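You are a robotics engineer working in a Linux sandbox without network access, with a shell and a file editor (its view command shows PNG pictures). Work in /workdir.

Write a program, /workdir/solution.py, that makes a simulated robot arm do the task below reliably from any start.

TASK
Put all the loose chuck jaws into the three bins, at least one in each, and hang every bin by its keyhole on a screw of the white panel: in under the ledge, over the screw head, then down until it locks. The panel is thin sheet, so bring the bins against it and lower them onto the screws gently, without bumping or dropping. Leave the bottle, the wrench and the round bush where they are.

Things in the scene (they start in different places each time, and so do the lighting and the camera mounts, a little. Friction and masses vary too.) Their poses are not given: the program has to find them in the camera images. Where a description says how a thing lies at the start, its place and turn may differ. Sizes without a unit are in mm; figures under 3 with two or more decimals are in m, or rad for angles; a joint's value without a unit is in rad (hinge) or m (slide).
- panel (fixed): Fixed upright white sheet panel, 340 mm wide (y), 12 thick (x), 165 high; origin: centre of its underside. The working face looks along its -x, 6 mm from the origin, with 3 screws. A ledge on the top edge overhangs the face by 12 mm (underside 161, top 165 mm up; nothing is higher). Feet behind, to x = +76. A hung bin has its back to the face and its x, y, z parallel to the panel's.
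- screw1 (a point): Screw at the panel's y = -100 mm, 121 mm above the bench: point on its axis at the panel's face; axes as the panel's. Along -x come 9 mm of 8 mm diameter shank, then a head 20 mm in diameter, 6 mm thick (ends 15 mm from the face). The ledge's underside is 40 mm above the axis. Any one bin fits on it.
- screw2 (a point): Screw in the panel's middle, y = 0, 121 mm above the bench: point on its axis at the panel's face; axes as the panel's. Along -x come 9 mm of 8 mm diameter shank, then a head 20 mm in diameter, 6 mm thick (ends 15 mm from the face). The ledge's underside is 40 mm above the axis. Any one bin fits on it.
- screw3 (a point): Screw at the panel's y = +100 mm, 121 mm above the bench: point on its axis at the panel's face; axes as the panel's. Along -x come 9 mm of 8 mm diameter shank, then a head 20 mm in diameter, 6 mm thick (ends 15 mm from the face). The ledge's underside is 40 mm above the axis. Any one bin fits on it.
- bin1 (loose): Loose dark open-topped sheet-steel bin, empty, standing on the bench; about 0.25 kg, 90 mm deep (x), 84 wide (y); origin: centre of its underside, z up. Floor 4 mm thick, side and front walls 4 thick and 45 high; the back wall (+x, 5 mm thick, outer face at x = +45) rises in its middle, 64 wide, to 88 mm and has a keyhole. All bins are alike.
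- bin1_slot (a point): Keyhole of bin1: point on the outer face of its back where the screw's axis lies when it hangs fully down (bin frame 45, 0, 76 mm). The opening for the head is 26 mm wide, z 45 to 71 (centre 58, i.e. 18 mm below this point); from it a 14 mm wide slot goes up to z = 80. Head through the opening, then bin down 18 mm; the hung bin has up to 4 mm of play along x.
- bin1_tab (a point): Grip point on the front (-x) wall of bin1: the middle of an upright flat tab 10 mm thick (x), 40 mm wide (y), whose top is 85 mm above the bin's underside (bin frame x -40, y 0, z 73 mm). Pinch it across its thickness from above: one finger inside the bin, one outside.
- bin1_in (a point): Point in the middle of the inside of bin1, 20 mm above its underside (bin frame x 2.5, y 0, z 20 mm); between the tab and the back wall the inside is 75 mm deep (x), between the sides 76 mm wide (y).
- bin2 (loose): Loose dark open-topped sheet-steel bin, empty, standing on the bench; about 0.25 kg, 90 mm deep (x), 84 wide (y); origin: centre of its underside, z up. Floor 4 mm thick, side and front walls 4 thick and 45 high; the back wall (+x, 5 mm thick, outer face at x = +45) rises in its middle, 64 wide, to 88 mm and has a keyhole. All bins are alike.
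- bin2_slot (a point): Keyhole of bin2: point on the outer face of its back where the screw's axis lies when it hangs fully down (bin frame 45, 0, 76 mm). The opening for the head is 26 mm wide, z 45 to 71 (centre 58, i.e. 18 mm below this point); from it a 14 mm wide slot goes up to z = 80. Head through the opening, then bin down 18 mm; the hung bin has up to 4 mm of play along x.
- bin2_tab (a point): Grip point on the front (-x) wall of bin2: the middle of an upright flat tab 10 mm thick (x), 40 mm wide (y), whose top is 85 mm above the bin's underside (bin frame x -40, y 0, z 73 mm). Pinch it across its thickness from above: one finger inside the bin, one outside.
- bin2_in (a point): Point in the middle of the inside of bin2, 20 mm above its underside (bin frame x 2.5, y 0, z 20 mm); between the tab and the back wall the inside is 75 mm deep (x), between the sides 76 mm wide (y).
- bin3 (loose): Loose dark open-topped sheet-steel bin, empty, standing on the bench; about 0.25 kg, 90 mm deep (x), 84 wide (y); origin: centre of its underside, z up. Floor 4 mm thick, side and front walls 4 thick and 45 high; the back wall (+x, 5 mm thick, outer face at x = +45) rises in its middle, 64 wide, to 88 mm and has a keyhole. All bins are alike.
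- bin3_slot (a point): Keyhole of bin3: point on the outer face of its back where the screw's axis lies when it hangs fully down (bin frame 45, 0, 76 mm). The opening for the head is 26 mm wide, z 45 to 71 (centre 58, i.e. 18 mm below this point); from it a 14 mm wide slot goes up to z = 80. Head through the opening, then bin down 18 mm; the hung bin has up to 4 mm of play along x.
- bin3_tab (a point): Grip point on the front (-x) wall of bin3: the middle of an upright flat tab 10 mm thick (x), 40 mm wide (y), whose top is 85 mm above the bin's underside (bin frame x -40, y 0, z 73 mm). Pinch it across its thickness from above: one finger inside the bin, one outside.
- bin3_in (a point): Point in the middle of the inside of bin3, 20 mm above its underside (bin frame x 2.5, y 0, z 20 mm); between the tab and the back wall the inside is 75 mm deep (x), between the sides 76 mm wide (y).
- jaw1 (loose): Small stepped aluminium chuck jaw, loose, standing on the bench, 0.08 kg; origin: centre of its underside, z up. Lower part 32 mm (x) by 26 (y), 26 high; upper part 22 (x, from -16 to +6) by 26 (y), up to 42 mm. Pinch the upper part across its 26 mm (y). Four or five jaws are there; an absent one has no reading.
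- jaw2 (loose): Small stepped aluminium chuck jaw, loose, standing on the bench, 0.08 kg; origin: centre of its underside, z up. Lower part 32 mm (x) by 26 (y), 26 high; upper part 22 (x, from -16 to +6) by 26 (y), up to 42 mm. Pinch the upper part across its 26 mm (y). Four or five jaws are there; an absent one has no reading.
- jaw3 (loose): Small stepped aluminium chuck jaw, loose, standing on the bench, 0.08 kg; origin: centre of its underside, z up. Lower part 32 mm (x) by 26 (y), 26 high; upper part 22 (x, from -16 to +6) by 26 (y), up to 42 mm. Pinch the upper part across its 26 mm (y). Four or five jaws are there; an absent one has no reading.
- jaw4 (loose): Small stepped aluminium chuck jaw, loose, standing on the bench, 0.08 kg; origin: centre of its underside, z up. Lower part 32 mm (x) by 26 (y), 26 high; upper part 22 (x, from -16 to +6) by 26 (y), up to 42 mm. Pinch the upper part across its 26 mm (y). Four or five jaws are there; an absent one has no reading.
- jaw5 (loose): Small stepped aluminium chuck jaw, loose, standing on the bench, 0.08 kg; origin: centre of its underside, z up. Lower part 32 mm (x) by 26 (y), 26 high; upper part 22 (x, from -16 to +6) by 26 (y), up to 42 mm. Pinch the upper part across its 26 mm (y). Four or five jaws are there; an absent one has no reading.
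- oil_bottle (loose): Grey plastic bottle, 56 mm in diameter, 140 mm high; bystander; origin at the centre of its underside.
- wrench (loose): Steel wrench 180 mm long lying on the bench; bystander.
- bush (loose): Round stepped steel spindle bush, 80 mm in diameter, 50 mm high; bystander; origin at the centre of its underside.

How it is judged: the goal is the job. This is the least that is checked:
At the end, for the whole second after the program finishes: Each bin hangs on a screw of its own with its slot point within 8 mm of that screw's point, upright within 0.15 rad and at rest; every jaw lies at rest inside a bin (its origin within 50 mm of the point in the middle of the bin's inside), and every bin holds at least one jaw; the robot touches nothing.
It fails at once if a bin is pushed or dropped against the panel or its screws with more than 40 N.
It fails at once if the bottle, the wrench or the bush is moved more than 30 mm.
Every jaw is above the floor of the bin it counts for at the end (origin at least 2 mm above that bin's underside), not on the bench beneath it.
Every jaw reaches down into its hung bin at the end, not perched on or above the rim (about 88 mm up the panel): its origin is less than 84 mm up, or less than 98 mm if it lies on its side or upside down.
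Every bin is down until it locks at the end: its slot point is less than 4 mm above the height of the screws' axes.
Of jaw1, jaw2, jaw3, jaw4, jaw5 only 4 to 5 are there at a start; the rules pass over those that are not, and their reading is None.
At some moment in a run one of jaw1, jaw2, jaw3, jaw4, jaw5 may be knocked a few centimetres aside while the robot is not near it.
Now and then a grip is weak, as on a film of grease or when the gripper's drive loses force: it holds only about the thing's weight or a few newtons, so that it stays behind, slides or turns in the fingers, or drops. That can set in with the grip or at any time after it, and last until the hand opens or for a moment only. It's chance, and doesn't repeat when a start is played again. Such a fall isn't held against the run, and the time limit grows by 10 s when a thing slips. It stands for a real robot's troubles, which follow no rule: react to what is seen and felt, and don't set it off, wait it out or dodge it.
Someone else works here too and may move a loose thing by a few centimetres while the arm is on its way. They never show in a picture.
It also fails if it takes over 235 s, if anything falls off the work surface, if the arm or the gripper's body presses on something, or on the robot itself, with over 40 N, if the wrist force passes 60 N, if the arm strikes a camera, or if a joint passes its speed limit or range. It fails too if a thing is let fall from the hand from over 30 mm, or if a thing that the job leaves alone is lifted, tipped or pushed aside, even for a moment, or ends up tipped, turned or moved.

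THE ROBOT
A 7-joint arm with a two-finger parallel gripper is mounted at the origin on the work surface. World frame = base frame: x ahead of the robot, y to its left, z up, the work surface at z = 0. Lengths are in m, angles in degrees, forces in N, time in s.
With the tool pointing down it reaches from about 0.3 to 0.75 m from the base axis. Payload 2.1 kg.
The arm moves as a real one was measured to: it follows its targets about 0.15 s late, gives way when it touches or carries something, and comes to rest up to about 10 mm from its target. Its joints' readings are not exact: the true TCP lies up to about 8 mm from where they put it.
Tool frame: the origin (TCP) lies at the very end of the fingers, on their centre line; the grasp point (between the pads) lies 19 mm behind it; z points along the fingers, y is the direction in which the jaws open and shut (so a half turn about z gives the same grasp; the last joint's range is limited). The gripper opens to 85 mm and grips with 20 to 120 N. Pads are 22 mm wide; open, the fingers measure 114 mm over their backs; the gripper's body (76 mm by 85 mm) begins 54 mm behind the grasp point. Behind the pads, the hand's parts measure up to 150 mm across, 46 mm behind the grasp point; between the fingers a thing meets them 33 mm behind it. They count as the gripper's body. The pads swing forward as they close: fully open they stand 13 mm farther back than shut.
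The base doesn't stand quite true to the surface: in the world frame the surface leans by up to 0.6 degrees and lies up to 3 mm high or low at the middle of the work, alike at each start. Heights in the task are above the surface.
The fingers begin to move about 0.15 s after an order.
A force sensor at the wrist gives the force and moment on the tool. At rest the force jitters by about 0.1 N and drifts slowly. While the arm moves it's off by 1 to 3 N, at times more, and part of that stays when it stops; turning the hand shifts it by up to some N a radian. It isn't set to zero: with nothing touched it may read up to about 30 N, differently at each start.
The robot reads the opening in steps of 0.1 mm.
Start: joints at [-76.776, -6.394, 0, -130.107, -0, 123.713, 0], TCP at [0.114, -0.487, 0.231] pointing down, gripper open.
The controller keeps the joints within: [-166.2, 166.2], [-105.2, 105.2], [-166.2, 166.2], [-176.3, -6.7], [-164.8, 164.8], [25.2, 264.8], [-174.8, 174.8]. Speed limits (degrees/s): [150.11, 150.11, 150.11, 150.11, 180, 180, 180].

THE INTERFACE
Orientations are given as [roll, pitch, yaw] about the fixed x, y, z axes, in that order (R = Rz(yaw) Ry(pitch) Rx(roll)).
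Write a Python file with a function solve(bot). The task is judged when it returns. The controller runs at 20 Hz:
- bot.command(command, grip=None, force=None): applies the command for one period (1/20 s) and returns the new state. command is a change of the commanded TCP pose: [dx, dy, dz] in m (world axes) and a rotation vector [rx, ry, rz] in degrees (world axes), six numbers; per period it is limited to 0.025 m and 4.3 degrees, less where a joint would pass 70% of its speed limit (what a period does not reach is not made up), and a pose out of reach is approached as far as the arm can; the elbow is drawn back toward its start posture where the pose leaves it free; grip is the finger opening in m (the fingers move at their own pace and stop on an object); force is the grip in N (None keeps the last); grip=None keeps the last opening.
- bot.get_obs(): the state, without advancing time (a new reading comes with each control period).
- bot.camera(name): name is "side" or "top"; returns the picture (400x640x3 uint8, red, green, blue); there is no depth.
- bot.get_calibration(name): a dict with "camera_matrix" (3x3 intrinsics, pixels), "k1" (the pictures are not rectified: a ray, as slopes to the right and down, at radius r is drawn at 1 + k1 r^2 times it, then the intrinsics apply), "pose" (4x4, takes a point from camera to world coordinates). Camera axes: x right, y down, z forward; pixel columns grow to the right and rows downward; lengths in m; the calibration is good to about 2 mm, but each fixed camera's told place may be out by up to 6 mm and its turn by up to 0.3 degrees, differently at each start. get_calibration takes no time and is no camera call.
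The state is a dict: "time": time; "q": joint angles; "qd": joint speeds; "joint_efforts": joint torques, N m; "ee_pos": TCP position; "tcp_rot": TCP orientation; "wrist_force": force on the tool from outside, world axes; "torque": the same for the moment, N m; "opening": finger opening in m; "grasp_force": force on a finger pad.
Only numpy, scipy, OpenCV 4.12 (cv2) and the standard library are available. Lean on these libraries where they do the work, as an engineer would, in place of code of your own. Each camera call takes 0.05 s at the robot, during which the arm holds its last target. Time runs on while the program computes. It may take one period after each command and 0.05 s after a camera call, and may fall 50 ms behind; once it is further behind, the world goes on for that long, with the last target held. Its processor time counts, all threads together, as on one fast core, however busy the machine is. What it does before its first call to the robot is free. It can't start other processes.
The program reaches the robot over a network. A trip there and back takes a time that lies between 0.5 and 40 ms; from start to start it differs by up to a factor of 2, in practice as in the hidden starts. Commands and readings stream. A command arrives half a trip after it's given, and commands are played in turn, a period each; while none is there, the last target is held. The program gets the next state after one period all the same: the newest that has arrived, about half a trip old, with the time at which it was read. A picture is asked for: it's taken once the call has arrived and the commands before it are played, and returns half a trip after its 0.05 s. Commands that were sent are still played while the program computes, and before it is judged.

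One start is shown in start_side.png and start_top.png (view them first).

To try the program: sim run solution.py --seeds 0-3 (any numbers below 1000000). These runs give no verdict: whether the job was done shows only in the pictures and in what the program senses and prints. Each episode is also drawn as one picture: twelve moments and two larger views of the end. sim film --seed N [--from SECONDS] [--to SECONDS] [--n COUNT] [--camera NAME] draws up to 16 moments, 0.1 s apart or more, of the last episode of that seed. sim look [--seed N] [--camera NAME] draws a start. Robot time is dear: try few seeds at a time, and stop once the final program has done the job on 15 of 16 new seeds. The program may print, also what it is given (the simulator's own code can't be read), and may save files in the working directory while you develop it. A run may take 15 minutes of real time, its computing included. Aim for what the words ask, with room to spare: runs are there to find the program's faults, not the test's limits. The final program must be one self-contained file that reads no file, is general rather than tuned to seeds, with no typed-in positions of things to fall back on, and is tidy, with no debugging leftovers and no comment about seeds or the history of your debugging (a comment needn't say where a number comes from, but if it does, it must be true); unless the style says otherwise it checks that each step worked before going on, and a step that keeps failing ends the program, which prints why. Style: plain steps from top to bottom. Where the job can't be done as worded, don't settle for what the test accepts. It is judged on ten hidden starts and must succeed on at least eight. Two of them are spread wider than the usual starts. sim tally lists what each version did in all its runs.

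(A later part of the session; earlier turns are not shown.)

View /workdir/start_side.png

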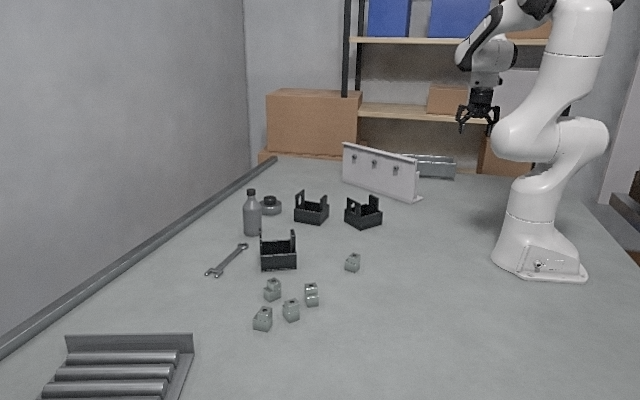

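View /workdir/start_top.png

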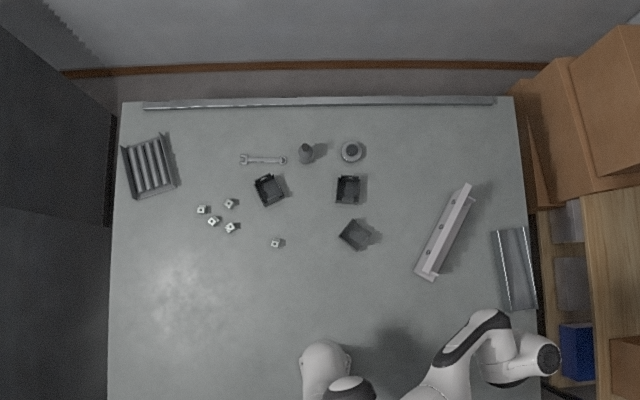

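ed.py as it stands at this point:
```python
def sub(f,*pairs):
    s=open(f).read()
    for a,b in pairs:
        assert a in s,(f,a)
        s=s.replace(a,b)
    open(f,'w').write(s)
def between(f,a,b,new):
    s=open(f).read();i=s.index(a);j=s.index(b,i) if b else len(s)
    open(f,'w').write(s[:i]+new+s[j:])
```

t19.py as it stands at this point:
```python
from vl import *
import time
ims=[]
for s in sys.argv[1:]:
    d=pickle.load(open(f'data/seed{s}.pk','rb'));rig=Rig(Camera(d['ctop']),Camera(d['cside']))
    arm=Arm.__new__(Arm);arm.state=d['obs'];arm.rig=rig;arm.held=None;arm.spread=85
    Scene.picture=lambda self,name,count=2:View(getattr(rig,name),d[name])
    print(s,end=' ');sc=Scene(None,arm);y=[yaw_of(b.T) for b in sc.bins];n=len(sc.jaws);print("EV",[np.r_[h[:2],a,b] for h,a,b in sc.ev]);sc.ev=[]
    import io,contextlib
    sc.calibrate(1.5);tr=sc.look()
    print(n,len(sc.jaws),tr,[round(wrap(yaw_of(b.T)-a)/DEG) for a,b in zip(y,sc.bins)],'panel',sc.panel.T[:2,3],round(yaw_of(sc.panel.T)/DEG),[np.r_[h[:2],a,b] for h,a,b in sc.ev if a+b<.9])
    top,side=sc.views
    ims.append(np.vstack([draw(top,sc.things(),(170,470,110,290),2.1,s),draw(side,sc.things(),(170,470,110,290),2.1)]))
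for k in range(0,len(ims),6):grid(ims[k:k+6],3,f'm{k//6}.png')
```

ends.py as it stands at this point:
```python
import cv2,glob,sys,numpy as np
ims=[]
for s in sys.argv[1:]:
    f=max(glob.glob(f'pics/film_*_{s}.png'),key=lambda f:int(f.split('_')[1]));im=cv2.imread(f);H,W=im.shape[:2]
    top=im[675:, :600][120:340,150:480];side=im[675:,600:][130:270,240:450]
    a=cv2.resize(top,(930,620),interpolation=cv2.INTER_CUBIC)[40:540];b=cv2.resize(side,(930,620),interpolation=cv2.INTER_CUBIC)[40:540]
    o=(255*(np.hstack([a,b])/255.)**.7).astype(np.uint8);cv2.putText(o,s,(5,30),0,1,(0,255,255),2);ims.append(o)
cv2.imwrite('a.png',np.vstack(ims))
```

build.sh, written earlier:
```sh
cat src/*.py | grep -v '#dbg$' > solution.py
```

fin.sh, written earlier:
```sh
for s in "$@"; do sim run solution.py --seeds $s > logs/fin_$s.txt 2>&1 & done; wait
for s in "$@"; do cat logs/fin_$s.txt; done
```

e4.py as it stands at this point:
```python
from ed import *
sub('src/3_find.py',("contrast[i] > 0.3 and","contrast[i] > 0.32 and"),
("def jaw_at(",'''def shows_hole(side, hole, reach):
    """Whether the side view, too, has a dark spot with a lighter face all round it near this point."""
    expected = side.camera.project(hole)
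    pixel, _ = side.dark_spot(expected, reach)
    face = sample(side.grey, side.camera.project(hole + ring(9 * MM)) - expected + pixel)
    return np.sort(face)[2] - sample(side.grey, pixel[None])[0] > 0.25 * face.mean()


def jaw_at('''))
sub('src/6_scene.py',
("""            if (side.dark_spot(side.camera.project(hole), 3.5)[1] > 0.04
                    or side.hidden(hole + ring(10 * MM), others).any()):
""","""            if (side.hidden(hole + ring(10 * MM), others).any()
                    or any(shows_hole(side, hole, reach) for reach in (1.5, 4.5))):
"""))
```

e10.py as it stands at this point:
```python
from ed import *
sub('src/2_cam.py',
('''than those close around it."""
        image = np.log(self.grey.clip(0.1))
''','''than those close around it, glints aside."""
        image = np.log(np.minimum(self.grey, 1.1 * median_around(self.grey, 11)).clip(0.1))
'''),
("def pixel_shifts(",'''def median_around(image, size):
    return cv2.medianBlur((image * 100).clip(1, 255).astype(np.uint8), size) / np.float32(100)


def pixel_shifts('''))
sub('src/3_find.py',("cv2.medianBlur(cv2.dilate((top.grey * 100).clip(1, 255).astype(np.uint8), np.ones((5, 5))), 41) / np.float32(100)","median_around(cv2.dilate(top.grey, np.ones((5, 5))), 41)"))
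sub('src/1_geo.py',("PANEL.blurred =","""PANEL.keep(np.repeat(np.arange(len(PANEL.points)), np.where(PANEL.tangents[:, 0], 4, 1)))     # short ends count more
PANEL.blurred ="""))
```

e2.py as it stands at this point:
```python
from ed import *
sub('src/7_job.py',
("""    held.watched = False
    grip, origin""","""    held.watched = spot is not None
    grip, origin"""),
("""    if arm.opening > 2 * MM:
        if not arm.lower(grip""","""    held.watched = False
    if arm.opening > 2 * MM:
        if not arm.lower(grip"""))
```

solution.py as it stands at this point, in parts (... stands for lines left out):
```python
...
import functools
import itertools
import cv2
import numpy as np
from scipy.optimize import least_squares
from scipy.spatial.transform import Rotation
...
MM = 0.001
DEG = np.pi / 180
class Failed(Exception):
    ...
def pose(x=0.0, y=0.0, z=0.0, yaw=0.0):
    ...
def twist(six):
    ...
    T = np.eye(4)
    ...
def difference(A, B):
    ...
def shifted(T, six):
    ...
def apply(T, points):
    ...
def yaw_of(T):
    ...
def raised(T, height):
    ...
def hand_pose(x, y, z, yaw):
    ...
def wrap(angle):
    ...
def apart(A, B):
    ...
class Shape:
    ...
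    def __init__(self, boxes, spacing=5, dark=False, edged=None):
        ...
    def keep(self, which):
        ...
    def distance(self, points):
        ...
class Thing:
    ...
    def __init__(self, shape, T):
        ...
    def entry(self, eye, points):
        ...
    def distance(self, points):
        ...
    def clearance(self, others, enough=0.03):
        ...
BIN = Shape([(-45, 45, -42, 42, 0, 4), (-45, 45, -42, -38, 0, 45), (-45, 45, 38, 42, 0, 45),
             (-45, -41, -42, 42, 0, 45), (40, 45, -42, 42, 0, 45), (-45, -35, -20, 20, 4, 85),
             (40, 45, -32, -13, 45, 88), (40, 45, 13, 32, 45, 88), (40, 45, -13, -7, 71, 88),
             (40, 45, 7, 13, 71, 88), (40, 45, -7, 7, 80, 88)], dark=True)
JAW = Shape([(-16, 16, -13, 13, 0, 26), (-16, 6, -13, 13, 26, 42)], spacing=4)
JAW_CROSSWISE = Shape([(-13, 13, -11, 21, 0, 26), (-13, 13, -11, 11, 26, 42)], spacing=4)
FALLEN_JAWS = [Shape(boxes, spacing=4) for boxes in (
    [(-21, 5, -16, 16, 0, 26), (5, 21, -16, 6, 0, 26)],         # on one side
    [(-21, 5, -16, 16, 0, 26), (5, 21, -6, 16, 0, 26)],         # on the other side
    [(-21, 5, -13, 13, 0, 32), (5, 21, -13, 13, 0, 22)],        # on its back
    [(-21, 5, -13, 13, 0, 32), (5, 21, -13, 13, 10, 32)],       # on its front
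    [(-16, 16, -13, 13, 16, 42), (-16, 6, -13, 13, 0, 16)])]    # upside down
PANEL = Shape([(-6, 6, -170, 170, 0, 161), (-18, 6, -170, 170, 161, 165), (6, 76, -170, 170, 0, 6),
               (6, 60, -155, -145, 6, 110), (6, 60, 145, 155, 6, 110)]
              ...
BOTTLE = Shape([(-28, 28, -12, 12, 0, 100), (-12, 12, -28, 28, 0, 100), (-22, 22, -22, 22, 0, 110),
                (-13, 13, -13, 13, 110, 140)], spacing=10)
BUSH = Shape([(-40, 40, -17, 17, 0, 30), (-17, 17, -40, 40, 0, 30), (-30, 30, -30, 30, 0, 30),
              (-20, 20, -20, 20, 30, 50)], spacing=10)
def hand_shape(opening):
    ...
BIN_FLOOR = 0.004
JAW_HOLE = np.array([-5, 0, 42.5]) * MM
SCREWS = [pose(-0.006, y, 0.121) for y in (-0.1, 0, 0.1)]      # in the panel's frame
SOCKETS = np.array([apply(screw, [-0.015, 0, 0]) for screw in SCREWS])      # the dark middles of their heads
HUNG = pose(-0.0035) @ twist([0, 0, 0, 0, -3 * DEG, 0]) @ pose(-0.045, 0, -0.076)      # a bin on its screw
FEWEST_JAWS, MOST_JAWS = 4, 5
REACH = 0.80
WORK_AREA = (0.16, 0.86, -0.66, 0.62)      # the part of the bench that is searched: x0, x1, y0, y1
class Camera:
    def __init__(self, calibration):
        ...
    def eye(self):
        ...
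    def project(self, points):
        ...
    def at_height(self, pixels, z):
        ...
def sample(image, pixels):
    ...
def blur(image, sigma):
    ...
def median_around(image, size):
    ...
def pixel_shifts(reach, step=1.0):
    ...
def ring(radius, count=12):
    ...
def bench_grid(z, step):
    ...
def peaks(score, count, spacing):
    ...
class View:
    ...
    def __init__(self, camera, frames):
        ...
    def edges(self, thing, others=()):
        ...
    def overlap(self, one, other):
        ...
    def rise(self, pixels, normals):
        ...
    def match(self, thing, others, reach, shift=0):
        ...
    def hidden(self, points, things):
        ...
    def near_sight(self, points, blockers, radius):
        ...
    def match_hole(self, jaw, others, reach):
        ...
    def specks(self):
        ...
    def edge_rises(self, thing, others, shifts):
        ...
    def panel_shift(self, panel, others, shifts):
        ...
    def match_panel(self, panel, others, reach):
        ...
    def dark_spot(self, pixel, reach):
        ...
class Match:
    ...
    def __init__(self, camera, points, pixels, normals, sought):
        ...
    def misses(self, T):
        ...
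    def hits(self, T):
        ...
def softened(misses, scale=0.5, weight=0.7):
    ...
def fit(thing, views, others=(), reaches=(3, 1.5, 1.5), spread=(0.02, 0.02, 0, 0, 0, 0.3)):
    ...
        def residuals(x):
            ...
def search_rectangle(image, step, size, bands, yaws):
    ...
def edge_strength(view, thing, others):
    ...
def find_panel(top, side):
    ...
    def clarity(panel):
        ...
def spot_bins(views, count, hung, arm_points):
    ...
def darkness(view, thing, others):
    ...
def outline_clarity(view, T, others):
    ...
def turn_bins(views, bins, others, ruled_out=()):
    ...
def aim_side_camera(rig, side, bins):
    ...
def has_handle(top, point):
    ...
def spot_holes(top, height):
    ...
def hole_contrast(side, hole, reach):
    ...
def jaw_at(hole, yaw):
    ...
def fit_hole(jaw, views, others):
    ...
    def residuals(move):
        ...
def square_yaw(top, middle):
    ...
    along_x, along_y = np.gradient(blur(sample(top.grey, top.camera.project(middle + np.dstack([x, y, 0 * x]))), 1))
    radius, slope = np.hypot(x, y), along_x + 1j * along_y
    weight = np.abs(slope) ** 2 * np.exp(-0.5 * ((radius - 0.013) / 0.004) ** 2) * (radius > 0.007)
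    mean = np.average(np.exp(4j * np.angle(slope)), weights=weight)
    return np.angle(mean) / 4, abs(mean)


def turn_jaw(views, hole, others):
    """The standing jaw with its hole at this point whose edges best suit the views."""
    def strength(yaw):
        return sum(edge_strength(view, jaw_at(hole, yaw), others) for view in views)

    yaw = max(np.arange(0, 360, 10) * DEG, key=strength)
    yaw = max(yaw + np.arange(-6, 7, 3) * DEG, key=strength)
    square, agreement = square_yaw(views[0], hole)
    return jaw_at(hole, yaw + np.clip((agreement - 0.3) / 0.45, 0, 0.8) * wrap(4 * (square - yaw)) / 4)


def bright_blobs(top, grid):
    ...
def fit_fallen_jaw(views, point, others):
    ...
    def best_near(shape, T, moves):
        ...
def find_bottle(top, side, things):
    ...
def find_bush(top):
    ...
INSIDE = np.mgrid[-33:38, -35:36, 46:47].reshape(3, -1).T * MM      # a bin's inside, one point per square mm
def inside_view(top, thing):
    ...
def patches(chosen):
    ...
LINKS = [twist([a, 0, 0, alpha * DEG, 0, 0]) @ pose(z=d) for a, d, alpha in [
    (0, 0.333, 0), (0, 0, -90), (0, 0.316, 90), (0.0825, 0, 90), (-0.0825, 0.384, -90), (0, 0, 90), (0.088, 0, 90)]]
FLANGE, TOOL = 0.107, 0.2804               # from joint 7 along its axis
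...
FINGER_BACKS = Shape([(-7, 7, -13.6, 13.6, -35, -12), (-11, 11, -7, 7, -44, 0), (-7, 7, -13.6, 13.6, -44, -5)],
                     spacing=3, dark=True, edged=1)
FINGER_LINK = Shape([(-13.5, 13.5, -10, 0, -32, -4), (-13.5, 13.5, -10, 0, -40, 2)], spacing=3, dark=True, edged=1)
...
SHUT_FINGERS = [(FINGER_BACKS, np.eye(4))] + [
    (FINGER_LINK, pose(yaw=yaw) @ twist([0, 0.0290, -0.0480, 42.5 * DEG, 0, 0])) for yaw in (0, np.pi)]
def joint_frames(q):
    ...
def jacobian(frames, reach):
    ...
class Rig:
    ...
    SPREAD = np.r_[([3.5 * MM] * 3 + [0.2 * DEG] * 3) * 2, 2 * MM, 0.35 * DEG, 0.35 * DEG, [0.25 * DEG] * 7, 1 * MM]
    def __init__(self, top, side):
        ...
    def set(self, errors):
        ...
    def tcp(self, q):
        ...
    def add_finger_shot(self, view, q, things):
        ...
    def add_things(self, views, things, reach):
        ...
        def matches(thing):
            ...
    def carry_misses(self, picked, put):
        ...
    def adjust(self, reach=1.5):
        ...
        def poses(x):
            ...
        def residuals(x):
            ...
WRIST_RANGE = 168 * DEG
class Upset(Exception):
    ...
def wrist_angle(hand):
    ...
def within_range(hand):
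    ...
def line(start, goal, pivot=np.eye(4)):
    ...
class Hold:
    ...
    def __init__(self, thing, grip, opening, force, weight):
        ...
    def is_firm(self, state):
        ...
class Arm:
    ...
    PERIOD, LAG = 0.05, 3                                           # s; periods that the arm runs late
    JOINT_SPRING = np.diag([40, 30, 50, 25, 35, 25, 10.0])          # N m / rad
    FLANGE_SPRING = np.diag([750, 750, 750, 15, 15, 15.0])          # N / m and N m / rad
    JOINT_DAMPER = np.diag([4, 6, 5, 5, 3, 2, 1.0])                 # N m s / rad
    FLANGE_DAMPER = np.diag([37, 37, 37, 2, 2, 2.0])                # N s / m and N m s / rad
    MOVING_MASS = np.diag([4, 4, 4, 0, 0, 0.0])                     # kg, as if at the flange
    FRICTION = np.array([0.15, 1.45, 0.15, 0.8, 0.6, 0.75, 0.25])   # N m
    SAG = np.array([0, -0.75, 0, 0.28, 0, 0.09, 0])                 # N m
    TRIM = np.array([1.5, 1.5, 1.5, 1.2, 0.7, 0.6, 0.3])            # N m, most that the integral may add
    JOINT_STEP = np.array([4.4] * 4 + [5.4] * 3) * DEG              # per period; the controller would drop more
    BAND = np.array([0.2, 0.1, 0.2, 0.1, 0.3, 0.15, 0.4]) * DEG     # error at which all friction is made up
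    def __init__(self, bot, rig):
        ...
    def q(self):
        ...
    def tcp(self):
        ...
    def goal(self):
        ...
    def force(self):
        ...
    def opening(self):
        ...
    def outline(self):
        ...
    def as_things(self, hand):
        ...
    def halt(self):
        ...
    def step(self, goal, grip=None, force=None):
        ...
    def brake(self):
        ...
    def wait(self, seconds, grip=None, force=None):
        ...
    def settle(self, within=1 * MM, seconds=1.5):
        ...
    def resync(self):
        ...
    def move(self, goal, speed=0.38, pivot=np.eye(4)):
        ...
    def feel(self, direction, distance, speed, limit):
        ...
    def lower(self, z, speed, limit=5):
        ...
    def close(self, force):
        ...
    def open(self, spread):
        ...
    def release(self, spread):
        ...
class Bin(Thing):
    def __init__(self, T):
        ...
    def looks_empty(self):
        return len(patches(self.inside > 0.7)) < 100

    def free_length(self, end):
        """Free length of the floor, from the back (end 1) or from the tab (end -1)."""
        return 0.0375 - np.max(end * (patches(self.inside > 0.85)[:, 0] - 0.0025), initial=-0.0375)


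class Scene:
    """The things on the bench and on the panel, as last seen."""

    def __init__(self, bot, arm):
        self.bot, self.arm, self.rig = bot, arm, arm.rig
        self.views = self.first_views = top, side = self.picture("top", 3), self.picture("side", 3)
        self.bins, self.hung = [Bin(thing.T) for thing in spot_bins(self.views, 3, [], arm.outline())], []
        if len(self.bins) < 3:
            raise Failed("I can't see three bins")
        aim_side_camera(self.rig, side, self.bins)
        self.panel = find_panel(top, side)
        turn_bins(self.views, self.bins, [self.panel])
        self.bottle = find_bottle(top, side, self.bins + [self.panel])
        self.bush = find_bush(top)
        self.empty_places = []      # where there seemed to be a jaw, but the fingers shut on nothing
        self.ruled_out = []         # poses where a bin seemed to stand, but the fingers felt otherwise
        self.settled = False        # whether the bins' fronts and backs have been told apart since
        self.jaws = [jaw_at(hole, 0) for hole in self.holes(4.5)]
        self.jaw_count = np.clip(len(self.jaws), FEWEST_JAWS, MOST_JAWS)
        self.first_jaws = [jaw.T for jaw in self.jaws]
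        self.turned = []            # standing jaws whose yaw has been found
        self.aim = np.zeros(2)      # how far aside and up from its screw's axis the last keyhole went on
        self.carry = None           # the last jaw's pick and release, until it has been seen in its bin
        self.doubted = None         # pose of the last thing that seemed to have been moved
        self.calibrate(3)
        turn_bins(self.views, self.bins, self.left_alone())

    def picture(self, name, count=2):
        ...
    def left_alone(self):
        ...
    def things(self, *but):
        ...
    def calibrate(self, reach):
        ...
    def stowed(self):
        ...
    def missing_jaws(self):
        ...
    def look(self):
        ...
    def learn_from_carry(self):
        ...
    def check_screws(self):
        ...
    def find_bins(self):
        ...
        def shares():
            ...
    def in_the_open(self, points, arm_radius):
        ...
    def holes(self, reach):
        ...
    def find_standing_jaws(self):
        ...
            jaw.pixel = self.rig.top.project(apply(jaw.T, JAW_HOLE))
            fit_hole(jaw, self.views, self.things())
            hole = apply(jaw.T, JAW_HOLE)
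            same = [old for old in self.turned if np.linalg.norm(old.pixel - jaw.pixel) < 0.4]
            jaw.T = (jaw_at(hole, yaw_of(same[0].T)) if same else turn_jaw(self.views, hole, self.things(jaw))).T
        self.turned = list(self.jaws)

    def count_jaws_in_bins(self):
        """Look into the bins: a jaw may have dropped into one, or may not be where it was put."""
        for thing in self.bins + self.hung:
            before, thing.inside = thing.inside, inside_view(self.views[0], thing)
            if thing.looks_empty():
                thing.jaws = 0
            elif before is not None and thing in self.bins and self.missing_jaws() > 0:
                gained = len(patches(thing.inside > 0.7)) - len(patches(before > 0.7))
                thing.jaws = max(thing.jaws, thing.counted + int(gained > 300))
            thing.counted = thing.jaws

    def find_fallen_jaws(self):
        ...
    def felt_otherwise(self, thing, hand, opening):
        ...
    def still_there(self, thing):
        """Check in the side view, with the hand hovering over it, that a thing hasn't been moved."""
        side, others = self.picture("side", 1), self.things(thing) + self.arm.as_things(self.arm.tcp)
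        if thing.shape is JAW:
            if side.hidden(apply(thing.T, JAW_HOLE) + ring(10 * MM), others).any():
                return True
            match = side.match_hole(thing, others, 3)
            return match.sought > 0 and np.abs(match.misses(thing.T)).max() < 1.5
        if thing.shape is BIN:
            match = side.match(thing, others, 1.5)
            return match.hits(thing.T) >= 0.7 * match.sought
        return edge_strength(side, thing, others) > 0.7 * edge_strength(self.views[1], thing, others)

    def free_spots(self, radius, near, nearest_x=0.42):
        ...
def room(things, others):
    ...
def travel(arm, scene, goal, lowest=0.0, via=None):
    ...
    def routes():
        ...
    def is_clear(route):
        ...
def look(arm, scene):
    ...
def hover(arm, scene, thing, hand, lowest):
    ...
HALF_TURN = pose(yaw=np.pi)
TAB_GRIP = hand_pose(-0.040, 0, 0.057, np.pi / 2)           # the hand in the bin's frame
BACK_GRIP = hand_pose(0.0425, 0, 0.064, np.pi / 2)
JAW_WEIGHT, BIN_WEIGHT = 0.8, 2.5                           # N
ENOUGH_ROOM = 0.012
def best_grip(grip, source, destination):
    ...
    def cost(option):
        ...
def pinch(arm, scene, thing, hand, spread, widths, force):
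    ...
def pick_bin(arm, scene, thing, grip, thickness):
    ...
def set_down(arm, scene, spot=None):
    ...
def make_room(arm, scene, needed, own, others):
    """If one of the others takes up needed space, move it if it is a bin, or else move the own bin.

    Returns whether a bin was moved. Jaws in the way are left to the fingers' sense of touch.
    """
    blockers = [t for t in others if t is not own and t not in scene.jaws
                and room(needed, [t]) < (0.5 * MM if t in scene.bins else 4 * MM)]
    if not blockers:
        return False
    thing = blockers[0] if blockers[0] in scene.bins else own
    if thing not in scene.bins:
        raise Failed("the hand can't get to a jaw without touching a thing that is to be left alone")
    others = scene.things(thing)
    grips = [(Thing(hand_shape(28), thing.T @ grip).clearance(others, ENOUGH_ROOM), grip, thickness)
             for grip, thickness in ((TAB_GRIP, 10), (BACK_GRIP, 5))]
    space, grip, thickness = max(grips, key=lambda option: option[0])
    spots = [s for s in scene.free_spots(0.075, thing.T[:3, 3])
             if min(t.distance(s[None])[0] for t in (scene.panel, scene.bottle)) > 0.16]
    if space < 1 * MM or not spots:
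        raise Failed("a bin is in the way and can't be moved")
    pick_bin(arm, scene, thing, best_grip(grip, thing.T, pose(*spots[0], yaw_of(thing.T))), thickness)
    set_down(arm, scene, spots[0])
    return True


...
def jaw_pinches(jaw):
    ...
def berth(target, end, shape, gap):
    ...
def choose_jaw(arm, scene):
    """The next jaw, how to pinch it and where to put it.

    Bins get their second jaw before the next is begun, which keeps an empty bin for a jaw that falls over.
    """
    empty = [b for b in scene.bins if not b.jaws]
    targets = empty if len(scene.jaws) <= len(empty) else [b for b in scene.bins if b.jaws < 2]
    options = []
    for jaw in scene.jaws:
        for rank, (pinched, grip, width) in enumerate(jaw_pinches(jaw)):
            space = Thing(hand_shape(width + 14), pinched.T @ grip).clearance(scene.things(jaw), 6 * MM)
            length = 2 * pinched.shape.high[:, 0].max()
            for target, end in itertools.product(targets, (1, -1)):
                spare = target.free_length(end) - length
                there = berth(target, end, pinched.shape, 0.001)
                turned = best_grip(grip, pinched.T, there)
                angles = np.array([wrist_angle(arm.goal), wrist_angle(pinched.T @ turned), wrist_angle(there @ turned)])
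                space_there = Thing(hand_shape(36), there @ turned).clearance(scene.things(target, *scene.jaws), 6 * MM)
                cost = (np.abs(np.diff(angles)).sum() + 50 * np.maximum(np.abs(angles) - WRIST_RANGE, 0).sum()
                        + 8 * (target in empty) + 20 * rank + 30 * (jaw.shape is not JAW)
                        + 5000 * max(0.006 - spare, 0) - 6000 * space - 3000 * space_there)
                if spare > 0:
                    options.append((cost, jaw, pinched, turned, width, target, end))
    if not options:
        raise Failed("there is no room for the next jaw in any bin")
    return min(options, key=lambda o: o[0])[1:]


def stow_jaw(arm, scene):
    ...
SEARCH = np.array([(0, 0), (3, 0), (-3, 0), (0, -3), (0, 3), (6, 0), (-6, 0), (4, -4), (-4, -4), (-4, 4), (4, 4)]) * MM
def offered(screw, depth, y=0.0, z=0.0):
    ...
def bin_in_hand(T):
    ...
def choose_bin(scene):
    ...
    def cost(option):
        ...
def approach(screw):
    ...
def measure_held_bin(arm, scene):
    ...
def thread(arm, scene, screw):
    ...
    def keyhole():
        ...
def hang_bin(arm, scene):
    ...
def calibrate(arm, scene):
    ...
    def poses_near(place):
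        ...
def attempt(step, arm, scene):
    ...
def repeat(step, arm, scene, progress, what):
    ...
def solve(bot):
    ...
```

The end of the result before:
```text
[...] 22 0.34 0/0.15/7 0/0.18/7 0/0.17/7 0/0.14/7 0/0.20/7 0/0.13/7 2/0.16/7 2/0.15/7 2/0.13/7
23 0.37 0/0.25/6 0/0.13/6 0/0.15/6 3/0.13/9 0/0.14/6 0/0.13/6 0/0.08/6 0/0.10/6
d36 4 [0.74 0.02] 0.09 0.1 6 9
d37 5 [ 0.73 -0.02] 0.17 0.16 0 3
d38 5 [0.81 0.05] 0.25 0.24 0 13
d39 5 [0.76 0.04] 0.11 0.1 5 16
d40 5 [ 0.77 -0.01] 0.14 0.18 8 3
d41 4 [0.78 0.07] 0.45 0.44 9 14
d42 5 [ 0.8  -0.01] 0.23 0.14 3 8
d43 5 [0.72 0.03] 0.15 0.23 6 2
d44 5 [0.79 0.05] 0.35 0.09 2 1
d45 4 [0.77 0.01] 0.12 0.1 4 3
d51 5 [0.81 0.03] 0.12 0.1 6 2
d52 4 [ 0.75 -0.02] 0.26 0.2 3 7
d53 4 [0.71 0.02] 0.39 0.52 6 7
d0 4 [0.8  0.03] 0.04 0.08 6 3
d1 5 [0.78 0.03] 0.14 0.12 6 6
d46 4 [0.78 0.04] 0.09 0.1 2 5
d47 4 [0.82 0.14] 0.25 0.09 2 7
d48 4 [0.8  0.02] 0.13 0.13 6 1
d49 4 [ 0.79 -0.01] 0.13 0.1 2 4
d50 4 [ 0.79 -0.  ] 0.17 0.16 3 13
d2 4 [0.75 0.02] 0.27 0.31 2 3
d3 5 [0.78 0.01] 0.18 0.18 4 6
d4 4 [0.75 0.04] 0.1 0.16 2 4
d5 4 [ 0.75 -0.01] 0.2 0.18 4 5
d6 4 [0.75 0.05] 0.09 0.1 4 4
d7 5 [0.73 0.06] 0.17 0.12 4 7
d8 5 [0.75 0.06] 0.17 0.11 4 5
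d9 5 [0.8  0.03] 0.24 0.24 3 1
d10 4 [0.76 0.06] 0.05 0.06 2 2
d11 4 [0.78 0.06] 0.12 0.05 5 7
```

```bash
cd /workdir; export OMP_NUM_THREADS=1; cat > e14.py <<'E'
from ed import *
between('src/6_scene.py',"    def holes","    def count_jaws_in_bins",'''    def standing_jaws(self, reach):
        """The jaws that stand on the bench, by their holes; the side view may show these up to reach pixels off."""
        top, side = self.views
        others = self.bins + self.hung + self.left_alone() + self.arm.as_things(self.arm.tcp)
        (spots, contrasts), jaws = spot_holes(top, JAW_HOLE[2]), []
        for spot, from_above in itertools.compress(zip(spots, contrasts), self.in_the_open(spots, 0.06)):
            jaw = StandingJaw(top.camera, top.dark_spot(top.camera.project(spot), 1)[0])
            if any(apart(jaw.T, other.T) < (0.020 if from_above > 0.4 else 0.040) for other in jaws):
                continue                # a shadow beside a jaw
            evidence = from_above + max(hole_contrast(side, jaw.hole, 1.5), hole_contrast(side, jaw.hole, reach))
            jaw.doubtful = evidence < 0.9
            if self.stowed() < self.jaw_count and side.hidden(jaw.hole + ring(10 * MM), others).any():
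                evidence = max(evidence, from_above + 0.33)
            if evidence > 0.45: self.ev = getattr(self, "ev", []) + [(jaw.hole, from_above, evidence - from_above)]  #dbg
            if evidence > 0.72:
                jaws.append(jaw)
        return sorted(jaws, key=lambda jaw: jaw.doubtful)

    def find_standing_jaws(self):
        self.jaws = self.standing_jaws(2)
        for jaw in self.jaws:
            fit_hole(jaw, self.views, self.things())
            same = [old for old in self.turned if np.linalg.norm(old.pixel - jaw.pixel) < 0.4]
            yaw = yaw_of(same[0].T) if same else jaw_yaw(self.views, jaw.hole, self.things(jaw))
            jaw.T = jaw_at(jaw.hole, yaw).T
        self.turned = list(self.jaws)

''')
sub('src/6_scene.py',
("class Scene:",'''class StandingJaw(Thing):
    def __init__(self, camera, pixel):
        super().__init__(JAW, jaw_at(camera.at_height(pixel, JAW_HOLE[2])[0], 0).T)
        self.pixel = pixel          # of its hole in the top view
        self.doubtful = False       # whether the pictures show it only faintly

    @property
    def hole(self):
        return apply(self.T, JAW_HOLE)


class Scene:'''),
("""        self.jaws = [jaw_at(hole, 0) for hole in self.holes(4.5)]
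        self.jaw_count = np.clip""","""        self.jaw_count = FEWEST_JAWS
        self.jaws = self.standing_jaws(4.5)
        self.jaw_count = np.clip"""),
("# where there seemed to be a jaw, but the fingers shut on nothing","# where there seemed to be a jaw, but the fingers could get none"),
("side.hidden(apply(thing.T, JAW_HOLE) + ring","side.hidden(thing.hole + ring"))
sub('src/3_find.py',("def turn_jaw(","def jaw_yaw("),("The standing jaw with its hole at this point whose edges best suit the views.","The yaw at which the edges of a standing jaw with its hole at this point best suit the views."),
("    return jaw_at(hole, yaw + np.clip((agreement - 0.3) / 0.45, 0, 0.8) * wrap(4 * (square - yaw)) / 4)","    return yaw + np.clip((agreement - 0.3) / 0.45, 0, 0.8) * wrap(4 * (square - yaw)) / 4"))
sub('src/7_job.py',
("""        raise Failed("the hand can't get to a jaw without touching a thing that is to be left alone")
""","""        scene.empty_places.append(thing.T)
        raise Upset("what looks like a jaw is too close to a thing that is to be left alone")
"""),
("""    targets = empty if len(scene.jaws) <= len(empty) else [b for b in scene.bins if b.jaws < 2]
""","""    doubtful = [jaw for jaw in scene.jaws if jaw.shape is JAW and jaw.doubtful]
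    none_to_spare = empty and len(scene.jaws) - len(doubtful) <= len(empty)
    targets = empty if none_to_spare else [b for b in scene.bins if b.jaws < 2]
"""),
("+ 20 * rank + 30 * (jaw.shape is not JAW)","+ 20 * rank + 30 * (jaw.shape is not JAW) + 30 * (jaw in doubtful)"))
E
python e14.py; sh build.sh; awk 'length>120{print FNR": "$0}' solution.py; (seq 30 53; seq 0 11) | xargs -P4 -n9 python t19.py | grep -v -E "EV|refound|panel \[[0-9. ]*\] \[" | cut -c1-200
```

```text
4 4 None [0, 0, 0] panel [ 0.54 -0.22] -102 []
4 4 None [0, 0, 0] panel [ 0.55 -0.23] -82 []
4 4 None [0, 1, 0] panel [ 0.48 -0.38] -98 []
5 5 None [0, 0, 0] panel [ 0.45 -0.31] -112 []
4 4 None [0, 0, 0] panel [ 0.44 -0.39] -135 []
4 4 None [0, 0, 0] panel [ 0.5  -0.29] -89 []
4 4 None [0, 0, 0] panel [ 0.41 -0.36] -125 []
5 5 None [0, 0, 0] panel [ 0.42 -0.32] -105 []
4 4 None [0, 0, 0] panel [ 0.44 -0.39] -121 []
5 5 None [0, 0, 0] panel [ 0.44 -0.33] -88 []
4 4 None [0, 0, 0] panel [ 0.47 -0.28] -108 []
4 4 None [0, 0, 0] panel [ 0.52 -0.19] -74 []
4 4 None [0, 0, 0] panel [ 0.51 -0.23] -92 []
5 5 None [0, 0, 0] panel [ 0.58 -0.18] -77 []
5 5 None [0, 0, 0] panel [ 0.42 -0.37] -115 []
5 5 None [0, 0, 0] panel [ 0.53 -0.25] -85 []
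4 4 None [0, 0, 0] panel [ 0.48 -0.3 ] -130 []
4 4 None [0, 0, 0] panel [ 0.47 -0.3 ] -104 []
5 5 None [0, 0, 0] panel [ 0.43 -0.33] -106 []
5 5 None [0, 0, 0] panel [ 0.41 -0.39] -101 []
4 4 None [0, 0, 0] panel [ 0.55 -0.2 ] -86 []
5 5 None [0, 0, 0] panel [ 0.47 -0.37] -98 []
5 5 None [0, 0, 0] panel [ 0.48 -0.4 ] -86 []
5 5 None [0, 0, 0] panel [ 0.5  -0.28] -104 []
4 4 None [0, 0, 0] panel [ 0.42 -0.4 ] -111 []
4 4 None [0, 0, 0] panel [ 0.45 -0.35] -98 []
4 4 None [0, 0, 0] panel [ 0.5  -0.21] -124 []
4 4 None [0, 0, 0] panel [ 0.43 -0.34] -120 []
5 5 None [0, 0, 0] panel [ 0.45 -0.34] -99 []
5 5 None [0, 0, 0] panel [ 0.4 -0.4] -142 []
5 5 None [0, 0, 0] panel [ 0.4  -0.36] -125 []
4 4 None [0, 0, 0] panel [ 0.51 -0.26] -112 [array([0.56, 0.39, 0.65, 0.18])]
4 4 None [0, 0, 0] panel [ 0.59 -0.21] -90 []
4 4 None [0, 0, 0] panel [ 0.52 -0.24] -76 []
5 5 None [0, 0, 0] panel [ 0.6  -0.21] -66 []
5 5 None [0, 0, 0] panel [ 0.51 -0.23] -114 []
```

```bash
cd /workdir; sed -i 's/+ 30 \* (jaw in doubtful)/+ 70 * (jaw in doubtful)/' src/7_job.py; sh build.sh; awk 'length>120{print FNR": "$0}' solution.py; sh fin.sh 110 111 112 113; python ends.py 110 111 112 113
```

View /workdir/a.png

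```text
seed 110: ran (146.17 s, 6.17 s of it while the program computed)
  peaks (forces smoothed over 0.04 s; joint_speed as a share of its limit): {'wrist_N': 13.54, 'joint_speed': 0.6}; upsets: ['jaw3 knocked at 50.6 s']
  printed:
    Done: three bins hang on the panel, with [1, 2, 2] jaws in them.
seed 110 drawn, picture: /workdir/pics/film_75_110.png
1 run
seed 111: ran (146.29 s, 5.45 s of it while the program computed)
  peaks (forces smoothed over 0.04 s; joint_speed as a share of its limit): {'wrist_N': 17.95, 'joint_speed': 0.65}; upsets: ['jaw1 knocked at 10.7 s']
  printed:
    Starting again: the grip gave way
    Done: three bins hang on the panel, with [2, 1, 1] jaws in them.
seed 111 drawn, picture: /workdir/pics/film_78_111.png
1 run
seed 112: ran (133.42 s, 5.62 s of it while the program computed)
  peaks (forces smoothed over 0.04 s; joint_speed as a share of its limit): {'wrist_N': 8.79, 'joint_speed': 0.6}; upsets: ['jaw1 knocked at 45.0 s']
  printed:
    Done: three bins hang on the panel, with [1, 2, 1] jaws in them.
seed 112 drawn, picture: /workdir/pics/film_76_112.png
1 run
seed 113: ran (139.65 s, 5.08 s of it while the program computed)
  peaks (forces smoothed over 0.04 s; joint_speed as a share of its limit): {'wrist_N': 10.39, 'joint_speed': 0.6}
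  printed:
    Done: three bins hang on the panel, with [1, 1, 2] jaws in them.
seed 113 drawn, picture: /workdir/pics/film_77_113.png
1 run
```

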